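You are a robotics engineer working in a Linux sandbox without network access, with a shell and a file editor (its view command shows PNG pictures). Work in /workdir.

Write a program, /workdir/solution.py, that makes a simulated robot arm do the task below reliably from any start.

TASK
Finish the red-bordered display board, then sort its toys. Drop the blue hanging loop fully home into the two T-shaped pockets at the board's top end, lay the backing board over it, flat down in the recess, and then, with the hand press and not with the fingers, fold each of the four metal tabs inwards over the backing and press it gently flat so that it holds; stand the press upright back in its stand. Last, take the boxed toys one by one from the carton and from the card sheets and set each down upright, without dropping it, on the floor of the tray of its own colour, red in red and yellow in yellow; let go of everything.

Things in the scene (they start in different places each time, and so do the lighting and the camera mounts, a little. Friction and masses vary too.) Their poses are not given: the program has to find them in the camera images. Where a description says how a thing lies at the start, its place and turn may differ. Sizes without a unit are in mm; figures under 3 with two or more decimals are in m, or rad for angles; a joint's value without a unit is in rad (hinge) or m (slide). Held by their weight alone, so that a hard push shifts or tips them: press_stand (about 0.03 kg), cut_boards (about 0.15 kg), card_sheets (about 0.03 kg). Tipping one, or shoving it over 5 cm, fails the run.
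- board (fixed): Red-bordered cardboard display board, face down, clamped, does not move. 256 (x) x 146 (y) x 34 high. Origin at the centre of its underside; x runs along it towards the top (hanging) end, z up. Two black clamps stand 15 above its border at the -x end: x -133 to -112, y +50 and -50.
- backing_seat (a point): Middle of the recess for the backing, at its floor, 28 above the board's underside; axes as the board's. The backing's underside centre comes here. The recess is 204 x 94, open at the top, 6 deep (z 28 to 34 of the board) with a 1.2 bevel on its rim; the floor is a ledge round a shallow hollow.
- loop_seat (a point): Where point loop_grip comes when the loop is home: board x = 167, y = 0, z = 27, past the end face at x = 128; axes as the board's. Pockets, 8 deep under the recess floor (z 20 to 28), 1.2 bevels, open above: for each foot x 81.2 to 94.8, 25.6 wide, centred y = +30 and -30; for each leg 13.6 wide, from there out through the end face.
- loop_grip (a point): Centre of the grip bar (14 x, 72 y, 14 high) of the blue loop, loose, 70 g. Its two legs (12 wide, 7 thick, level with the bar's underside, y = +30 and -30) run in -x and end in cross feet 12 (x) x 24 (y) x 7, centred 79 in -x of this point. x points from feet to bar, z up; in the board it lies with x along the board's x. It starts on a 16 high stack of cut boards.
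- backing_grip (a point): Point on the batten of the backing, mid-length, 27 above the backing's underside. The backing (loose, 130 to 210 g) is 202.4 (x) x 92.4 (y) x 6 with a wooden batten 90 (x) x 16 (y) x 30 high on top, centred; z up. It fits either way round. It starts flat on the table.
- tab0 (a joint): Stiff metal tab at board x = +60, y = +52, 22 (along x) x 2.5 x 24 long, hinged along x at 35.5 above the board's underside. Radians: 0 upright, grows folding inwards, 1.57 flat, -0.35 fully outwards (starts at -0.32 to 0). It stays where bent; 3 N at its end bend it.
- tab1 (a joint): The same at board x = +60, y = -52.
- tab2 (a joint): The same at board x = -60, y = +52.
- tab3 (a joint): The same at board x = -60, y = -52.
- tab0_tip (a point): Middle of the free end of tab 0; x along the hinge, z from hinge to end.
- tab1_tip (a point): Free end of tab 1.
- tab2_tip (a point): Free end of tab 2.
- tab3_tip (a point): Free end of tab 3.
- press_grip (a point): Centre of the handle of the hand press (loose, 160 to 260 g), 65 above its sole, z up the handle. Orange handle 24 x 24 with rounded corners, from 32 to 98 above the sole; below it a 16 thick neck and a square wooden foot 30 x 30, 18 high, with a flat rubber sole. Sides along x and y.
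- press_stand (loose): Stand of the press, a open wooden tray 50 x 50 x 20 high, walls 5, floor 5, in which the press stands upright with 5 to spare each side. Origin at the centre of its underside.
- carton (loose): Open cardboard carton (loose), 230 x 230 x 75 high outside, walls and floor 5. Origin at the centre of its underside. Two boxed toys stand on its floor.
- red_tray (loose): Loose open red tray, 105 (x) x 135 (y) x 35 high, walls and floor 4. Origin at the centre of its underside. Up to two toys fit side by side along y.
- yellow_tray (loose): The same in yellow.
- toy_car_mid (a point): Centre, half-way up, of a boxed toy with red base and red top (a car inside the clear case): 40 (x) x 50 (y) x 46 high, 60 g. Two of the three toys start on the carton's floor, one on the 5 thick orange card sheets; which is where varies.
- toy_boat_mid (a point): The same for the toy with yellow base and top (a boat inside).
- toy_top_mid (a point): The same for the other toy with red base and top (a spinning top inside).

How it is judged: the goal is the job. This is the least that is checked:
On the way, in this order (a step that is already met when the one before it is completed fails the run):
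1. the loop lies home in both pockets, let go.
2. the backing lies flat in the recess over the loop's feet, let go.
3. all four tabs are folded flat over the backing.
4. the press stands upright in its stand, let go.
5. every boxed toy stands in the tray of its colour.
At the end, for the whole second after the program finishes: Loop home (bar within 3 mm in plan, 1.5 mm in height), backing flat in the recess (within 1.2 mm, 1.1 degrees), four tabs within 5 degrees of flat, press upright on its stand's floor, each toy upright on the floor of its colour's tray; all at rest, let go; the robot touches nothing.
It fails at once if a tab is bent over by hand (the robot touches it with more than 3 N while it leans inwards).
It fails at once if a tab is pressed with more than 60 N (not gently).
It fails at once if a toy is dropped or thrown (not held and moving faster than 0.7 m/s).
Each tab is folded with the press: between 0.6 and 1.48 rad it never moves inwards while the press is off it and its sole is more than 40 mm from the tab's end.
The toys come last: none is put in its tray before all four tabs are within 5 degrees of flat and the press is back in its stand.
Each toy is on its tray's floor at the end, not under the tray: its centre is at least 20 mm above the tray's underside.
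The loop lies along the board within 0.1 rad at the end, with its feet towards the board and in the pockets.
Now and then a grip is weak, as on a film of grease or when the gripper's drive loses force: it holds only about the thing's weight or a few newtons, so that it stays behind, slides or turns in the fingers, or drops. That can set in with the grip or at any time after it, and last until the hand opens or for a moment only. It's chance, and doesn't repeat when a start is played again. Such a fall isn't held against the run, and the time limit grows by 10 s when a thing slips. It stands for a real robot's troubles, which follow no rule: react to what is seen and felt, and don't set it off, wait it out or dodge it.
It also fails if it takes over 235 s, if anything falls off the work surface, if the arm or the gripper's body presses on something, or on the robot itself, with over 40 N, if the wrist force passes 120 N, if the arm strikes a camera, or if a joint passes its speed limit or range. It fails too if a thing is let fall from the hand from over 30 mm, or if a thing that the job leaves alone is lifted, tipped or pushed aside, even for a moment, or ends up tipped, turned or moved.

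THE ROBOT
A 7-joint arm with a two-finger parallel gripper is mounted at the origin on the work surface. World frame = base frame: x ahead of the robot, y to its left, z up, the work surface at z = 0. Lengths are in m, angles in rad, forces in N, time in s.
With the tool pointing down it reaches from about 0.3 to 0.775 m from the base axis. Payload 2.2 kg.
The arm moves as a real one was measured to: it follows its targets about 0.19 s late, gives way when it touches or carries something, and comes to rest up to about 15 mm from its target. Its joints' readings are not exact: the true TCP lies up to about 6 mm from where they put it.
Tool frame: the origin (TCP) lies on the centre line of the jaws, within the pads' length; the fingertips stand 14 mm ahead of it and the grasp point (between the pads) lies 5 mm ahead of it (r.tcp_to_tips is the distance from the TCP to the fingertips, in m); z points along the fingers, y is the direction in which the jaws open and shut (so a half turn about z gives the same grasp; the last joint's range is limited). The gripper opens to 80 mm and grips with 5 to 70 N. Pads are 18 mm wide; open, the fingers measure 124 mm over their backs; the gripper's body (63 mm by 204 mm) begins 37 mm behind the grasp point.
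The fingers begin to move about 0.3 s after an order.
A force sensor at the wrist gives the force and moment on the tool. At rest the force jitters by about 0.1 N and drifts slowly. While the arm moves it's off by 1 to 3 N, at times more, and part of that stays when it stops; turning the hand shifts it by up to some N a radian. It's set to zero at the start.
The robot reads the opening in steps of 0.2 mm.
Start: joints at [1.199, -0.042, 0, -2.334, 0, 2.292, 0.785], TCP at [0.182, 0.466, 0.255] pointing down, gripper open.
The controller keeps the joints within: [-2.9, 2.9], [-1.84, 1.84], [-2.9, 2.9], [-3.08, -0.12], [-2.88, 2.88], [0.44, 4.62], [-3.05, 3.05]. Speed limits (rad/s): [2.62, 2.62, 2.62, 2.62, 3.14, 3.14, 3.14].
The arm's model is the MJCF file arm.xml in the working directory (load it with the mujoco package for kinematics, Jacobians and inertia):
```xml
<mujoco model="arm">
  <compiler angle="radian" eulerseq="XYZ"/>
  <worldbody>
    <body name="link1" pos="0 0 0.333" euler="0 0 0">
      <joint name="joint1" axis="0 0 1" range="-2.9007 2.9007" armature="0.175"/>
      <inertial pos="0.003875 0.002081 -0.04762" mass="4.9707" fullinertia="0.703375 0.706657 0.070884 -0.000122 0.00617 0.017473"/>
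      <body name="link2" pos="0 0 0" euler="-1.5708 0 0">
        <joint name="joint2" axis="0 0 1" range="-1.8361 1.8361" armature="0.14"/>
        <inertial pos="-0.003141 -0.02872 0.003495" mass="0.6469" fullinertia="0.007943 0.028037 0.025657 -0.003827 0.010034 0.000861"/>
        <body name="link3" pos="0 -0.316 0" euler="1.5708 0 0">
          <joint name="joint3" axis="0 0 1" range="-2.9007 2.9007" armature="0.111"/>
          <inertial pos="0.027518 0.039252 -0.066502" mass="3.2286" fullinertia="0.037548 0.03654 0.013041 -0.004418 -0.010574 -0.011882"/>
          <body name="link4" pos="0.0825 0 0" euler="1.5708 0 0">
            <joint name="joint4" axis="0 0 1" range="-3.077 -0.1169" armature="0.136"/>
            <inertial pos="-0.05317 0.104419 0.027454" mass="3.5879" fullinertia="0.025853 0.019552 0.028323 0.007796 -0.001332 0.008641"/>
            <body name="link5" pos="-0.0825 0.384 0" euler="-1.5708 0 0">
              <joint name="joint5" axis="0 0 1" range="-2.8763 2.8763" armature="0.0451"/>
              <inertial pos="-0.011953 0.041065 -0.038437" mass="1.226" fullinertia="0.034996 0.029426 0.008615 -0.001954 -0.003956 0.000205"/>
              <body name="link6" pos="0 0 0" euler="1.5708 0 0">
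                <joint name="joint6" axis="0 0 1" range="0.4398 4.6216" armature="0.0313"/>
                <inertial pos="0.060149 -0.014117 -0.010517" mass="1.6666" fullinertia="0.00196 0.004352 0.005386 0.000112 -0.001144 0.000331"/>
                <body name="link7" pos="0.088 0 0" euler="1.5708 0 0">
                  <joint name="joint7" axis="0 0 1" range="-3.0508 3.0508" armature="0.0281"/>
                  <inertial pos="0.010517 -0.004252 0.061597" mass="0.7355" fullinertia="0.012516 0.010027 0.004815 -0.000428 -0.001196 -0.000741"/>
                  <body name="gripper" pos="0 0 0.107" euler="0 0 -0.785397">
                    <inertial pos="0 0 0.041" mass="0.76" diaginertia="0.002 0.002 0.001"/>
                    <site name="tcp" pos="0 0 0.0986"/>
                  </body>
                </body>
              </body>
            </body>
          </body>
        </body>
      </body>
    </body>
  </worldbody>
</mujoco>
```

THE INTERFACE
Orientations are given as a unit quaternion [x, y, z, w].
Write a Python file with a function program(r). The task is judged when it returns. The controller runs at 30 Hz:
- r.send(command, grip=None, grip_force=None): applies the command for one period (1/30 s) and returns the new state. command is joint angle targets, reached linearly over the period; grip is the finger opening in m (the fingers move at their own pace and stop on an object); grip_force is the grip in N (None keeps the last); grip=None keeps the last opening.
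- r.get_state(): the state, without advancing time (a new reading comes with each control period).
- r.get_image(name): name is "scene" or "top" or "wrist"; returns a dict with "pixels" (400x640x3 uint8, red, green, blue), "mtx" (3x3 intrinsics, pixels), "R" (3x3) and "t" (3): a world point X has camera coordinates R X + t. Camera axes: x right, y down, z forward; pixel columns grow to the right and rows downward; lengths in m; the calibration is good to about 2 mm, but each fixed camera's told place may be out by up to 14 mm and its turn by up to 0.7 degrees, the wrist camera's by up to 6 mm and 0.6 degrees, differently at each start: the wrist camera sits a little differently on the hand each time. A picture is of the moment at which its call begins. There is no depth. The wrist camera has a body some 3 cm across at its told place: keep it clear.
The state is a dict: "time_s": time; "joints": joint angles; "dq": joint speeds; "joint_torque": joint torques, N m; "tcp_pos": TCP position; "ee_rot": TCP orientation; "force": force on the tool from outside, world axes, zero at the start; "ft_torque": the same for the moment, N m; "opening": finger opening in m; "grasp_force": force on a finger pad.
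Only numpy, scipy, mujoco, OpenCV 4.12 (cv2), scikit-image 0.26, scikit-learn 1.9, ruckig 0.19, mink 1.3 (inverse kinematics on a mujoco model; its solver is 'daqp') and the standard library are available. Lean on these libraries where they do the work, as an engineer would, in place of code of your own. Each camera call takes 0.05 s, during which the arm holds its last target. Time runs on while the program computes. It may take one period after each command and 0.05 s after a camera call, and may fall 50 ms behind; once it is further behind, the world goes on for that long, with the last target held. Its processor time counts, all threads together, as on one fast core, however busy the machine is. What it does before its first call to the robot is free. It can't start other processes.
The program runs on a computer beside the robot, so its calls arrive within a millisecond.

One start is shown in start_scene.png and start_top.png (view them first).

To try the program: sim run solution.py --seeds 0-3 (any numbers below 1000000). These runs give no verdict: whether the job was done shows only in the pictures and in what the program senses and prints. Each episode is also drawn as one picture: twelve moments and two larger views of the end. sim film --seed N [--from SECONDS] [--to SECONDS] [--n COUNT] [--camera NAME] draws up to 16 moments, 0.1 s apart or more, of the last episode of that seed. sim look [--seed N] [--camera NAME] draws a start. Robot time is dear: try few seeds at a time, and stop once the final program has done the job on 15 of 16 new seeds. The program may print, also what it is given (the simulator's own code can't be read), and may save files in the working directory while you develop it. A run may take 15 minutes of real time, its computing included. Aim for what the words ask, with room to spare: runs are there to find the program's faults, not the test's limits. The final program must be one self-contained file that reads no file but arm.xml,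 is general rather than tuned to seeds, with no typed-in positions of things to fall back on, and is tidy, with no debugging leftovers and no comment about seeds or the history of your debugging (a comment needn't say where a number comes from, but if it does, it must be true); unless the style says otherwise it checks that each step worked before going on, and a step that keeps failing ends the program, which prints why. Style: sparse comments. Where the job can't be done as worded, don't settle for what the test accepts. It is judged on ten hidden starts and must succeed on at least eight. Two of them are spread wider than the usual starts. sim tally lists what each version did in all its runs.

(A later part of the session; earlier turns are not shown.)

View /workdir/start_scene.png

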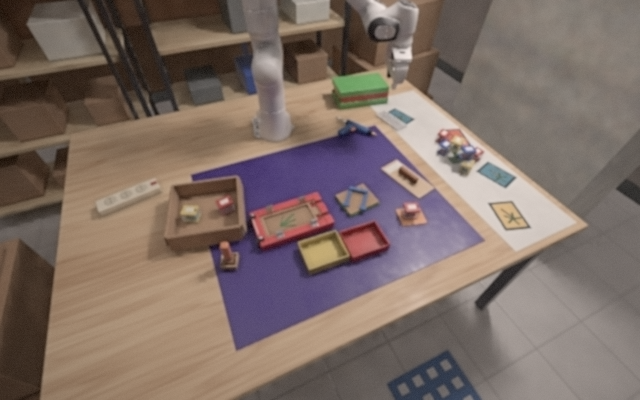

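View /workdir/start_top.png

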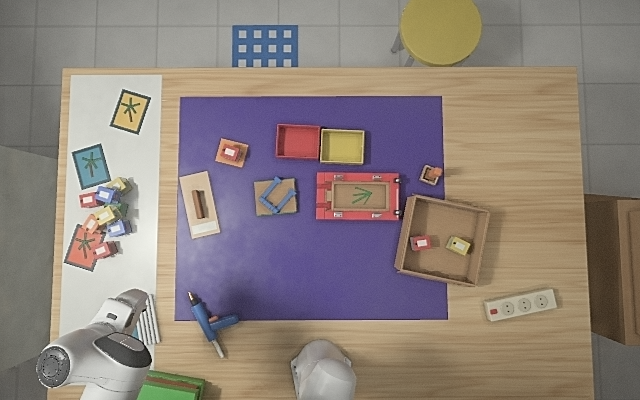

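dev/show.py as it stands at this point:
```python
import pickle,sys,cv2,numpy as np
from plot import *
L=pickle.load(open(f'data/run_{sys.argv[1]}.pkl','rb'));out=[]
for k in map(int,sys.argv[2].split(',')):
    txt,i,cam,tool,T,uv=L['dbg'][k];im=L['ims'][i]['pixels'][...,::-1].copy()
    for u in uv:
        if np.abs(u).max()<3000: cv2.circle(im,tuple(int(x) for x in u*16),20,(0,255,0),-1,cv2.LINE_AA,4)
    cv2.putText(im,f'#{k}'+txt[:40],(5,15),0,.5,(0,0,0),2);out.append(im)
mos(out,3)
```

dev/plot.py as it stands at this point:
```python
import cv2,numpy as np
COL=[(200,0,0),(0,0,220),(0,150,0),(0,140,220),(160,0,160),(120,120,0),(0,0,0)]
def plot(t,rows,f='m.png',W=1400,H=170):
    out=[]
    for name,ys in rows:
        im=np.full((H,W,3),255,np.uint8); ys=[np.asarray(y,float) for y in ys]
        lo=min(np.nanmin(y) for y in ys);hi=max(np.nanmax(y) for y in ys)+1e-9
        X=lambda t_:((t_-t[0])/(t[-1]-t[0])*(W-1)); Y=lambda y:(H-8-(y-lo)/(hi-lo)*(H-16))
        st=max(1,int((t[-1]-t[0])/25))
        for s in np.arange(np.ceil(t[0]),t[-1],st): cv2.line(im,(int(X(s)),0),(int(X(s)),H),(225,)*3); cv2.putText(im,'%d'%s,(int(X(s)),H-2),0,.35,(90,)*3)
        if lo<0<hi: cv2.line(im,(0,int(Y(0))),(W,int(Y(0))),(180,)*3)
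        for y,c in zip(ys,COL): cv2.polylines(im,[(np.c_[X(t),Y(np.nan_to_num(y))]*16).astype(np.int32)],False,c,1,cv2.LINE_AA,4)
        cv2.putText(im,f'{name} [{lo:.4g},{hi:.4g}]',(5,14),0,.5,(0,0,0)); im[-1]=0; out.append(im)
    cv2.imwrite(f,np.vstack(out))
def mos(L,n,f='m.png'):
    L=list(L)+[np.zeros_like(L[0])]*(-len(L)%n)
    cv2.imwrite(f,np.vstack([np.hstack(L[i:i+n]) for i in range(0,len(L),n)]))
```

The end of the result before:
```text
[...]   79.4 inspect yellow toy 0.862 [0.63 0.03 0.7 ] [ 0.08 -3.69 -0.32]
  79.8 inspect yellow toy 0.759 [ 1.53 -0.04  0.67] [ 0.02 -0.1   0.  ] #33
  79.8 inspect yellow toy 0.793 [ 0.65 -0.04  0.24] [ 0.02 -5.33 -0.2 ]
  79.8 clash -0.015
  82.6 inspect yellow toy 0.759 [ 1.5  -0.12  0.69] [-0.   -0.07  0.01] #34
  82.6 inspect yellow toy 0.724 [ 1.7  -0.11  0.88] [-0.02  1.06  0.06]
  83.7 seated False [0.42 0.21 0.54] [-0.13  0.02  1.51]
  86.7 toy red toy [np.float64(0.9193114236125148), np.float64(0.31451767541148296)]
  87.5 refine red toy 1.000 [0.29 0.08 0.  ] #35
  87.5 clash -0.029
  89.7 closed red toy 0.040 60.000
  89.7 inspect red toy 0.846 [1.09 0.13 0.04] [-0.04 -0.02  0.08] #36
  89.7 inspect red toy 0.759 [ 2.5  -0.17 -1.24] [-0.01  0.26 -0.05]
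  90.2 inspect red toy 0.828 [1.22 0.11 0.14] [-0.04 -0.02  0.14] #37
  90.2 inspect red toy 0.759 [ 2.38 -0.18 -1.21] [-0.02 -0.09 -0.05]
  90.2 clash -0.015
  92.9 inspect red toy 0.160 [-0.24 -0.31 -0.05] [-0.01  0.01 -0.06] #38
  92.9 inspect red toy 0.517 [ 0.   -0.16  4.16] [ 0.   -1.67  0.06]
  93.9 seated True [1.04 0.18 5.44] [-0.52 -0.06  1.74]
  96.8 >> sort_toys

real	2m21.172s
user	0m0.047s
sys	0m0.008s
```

```bash
cd /workdir; python dev/show.py 5a0b 3,5,9,11,14,15,16,18,22,23,29,38
```

View /workdir/m.png

View /workdir/pics/film_4_0.png

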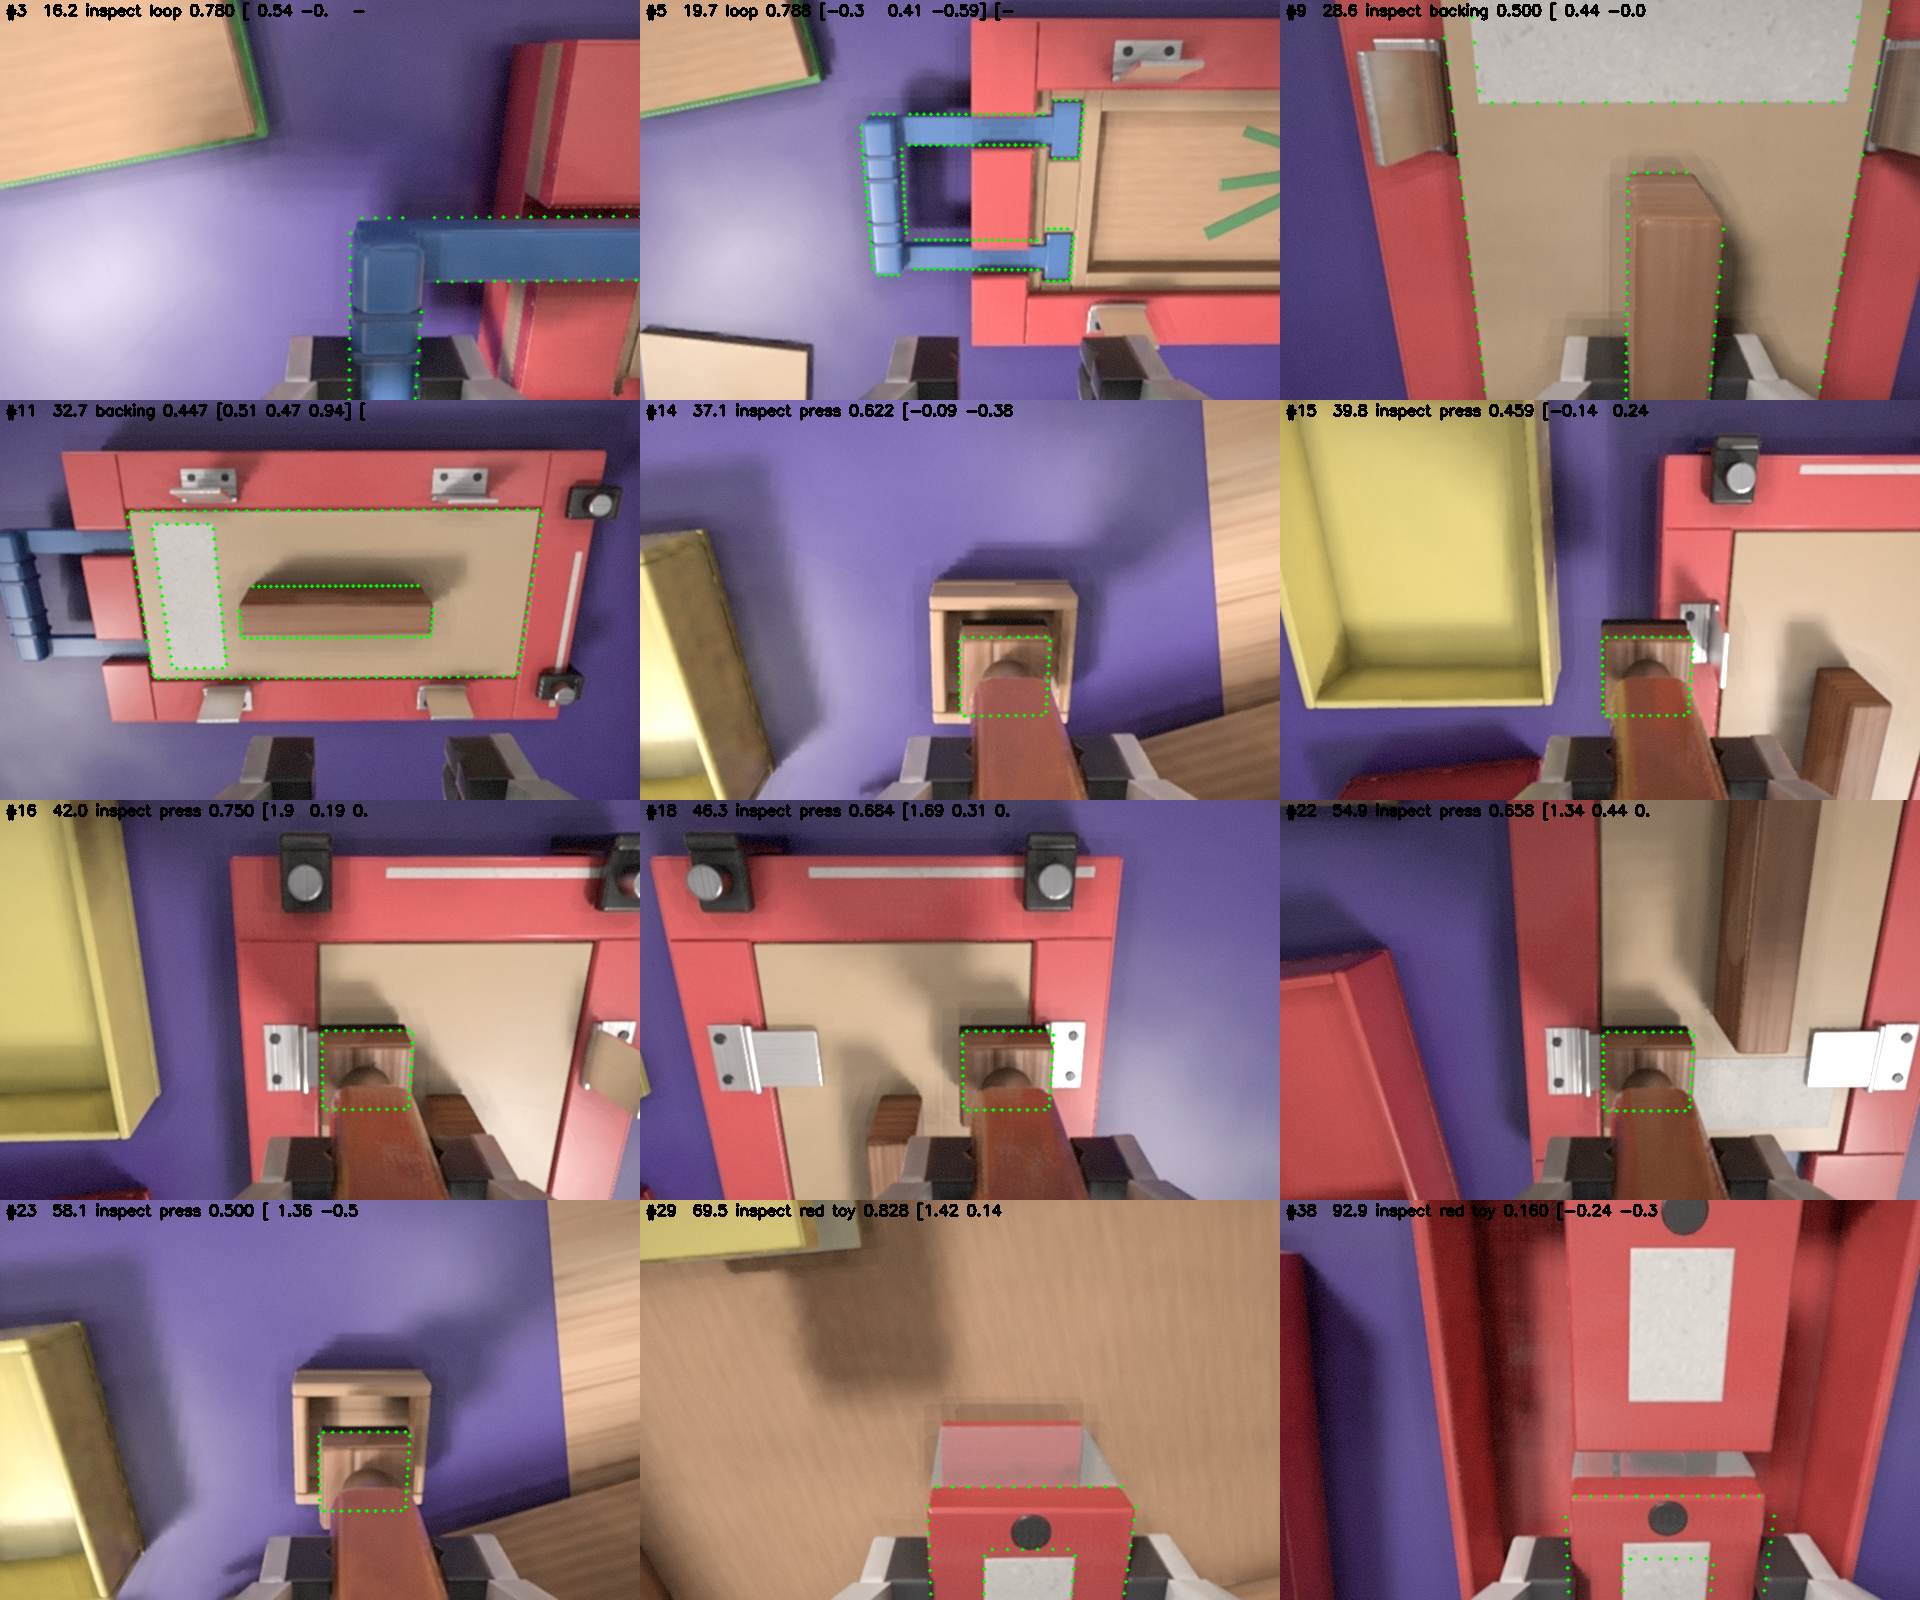

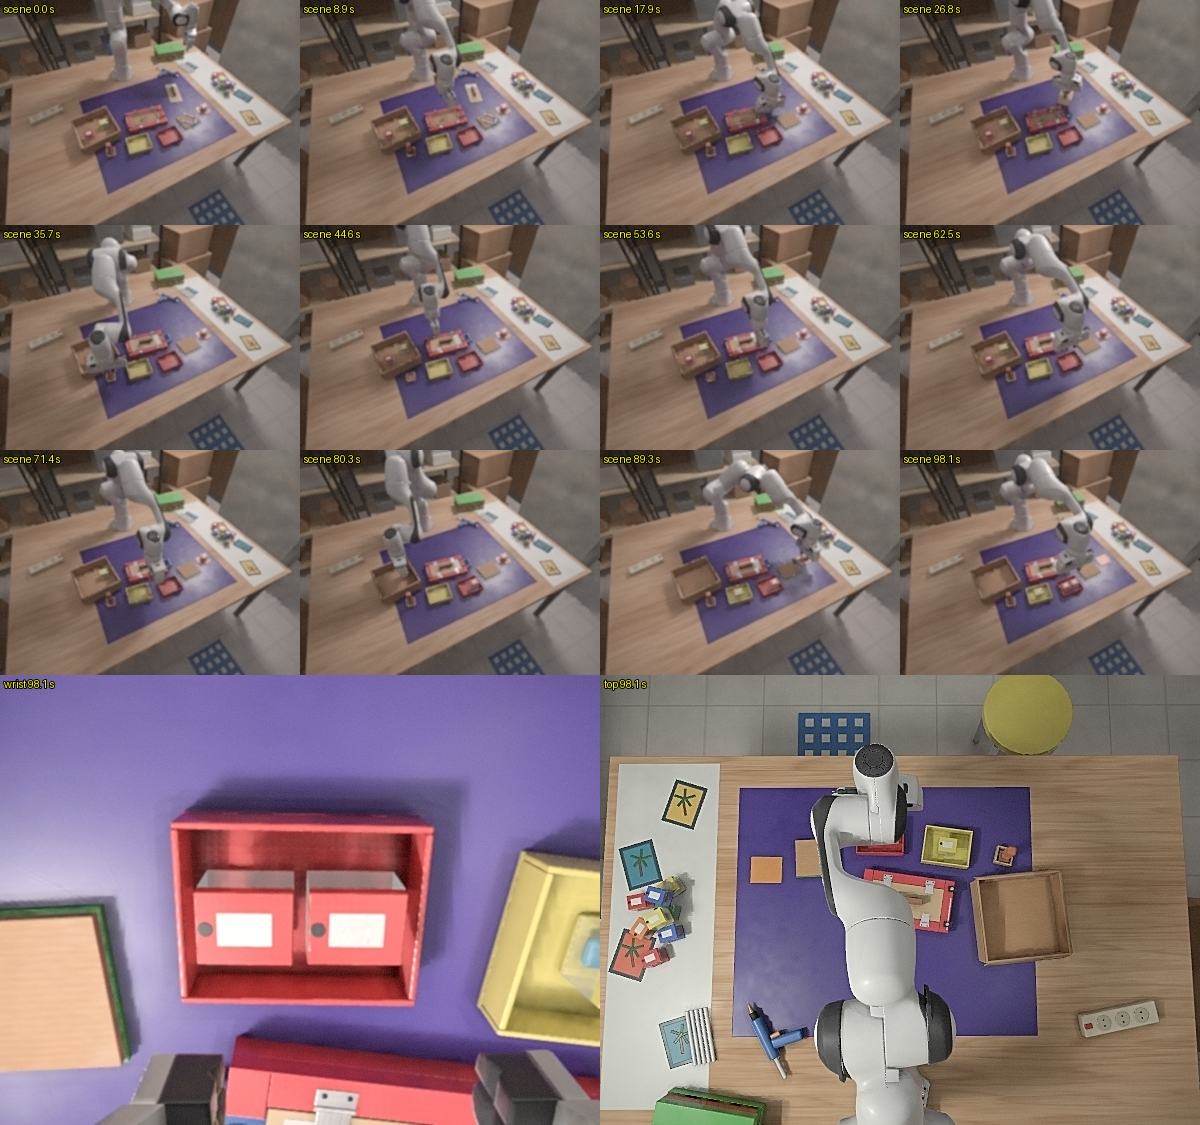

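```bash
cd /workdir; cat > dev/sig.py <<'E'
import pickle,sys,numpy as np
from plot import *
L=pickle.load(open(f'data/run_{sys.argv[1]}.pkl','rb'));a,b=float(sys.argv[2]),float(sys.argv[3])
S=[l[1] for l in L['log'] if a<=l[1]['time_s']<=b];g=lambda k:np.array([s[k] for s in S])
o=g('opening')*1e3
plot(g('time_s'),[('z',[g('tcp_pos')[:,2]*1e3]),('F',g('force').T),('Fz',[g('force')[:,2]]),('M',g('ft_torque').T),('open',[o]),('open fine',[np.clip(o-np.median(o),-1,1)]),('grasp',[g('grasp_force')])],sys.argv[4] if len(sys.argv)>4 else 'm.png',H=130)
E
python dev/sig.py 5a0b 35 61; python dev/sig.py 5a0b 76 96 m2.png
```

View /workdir/m.png

View /workdir/m2.png

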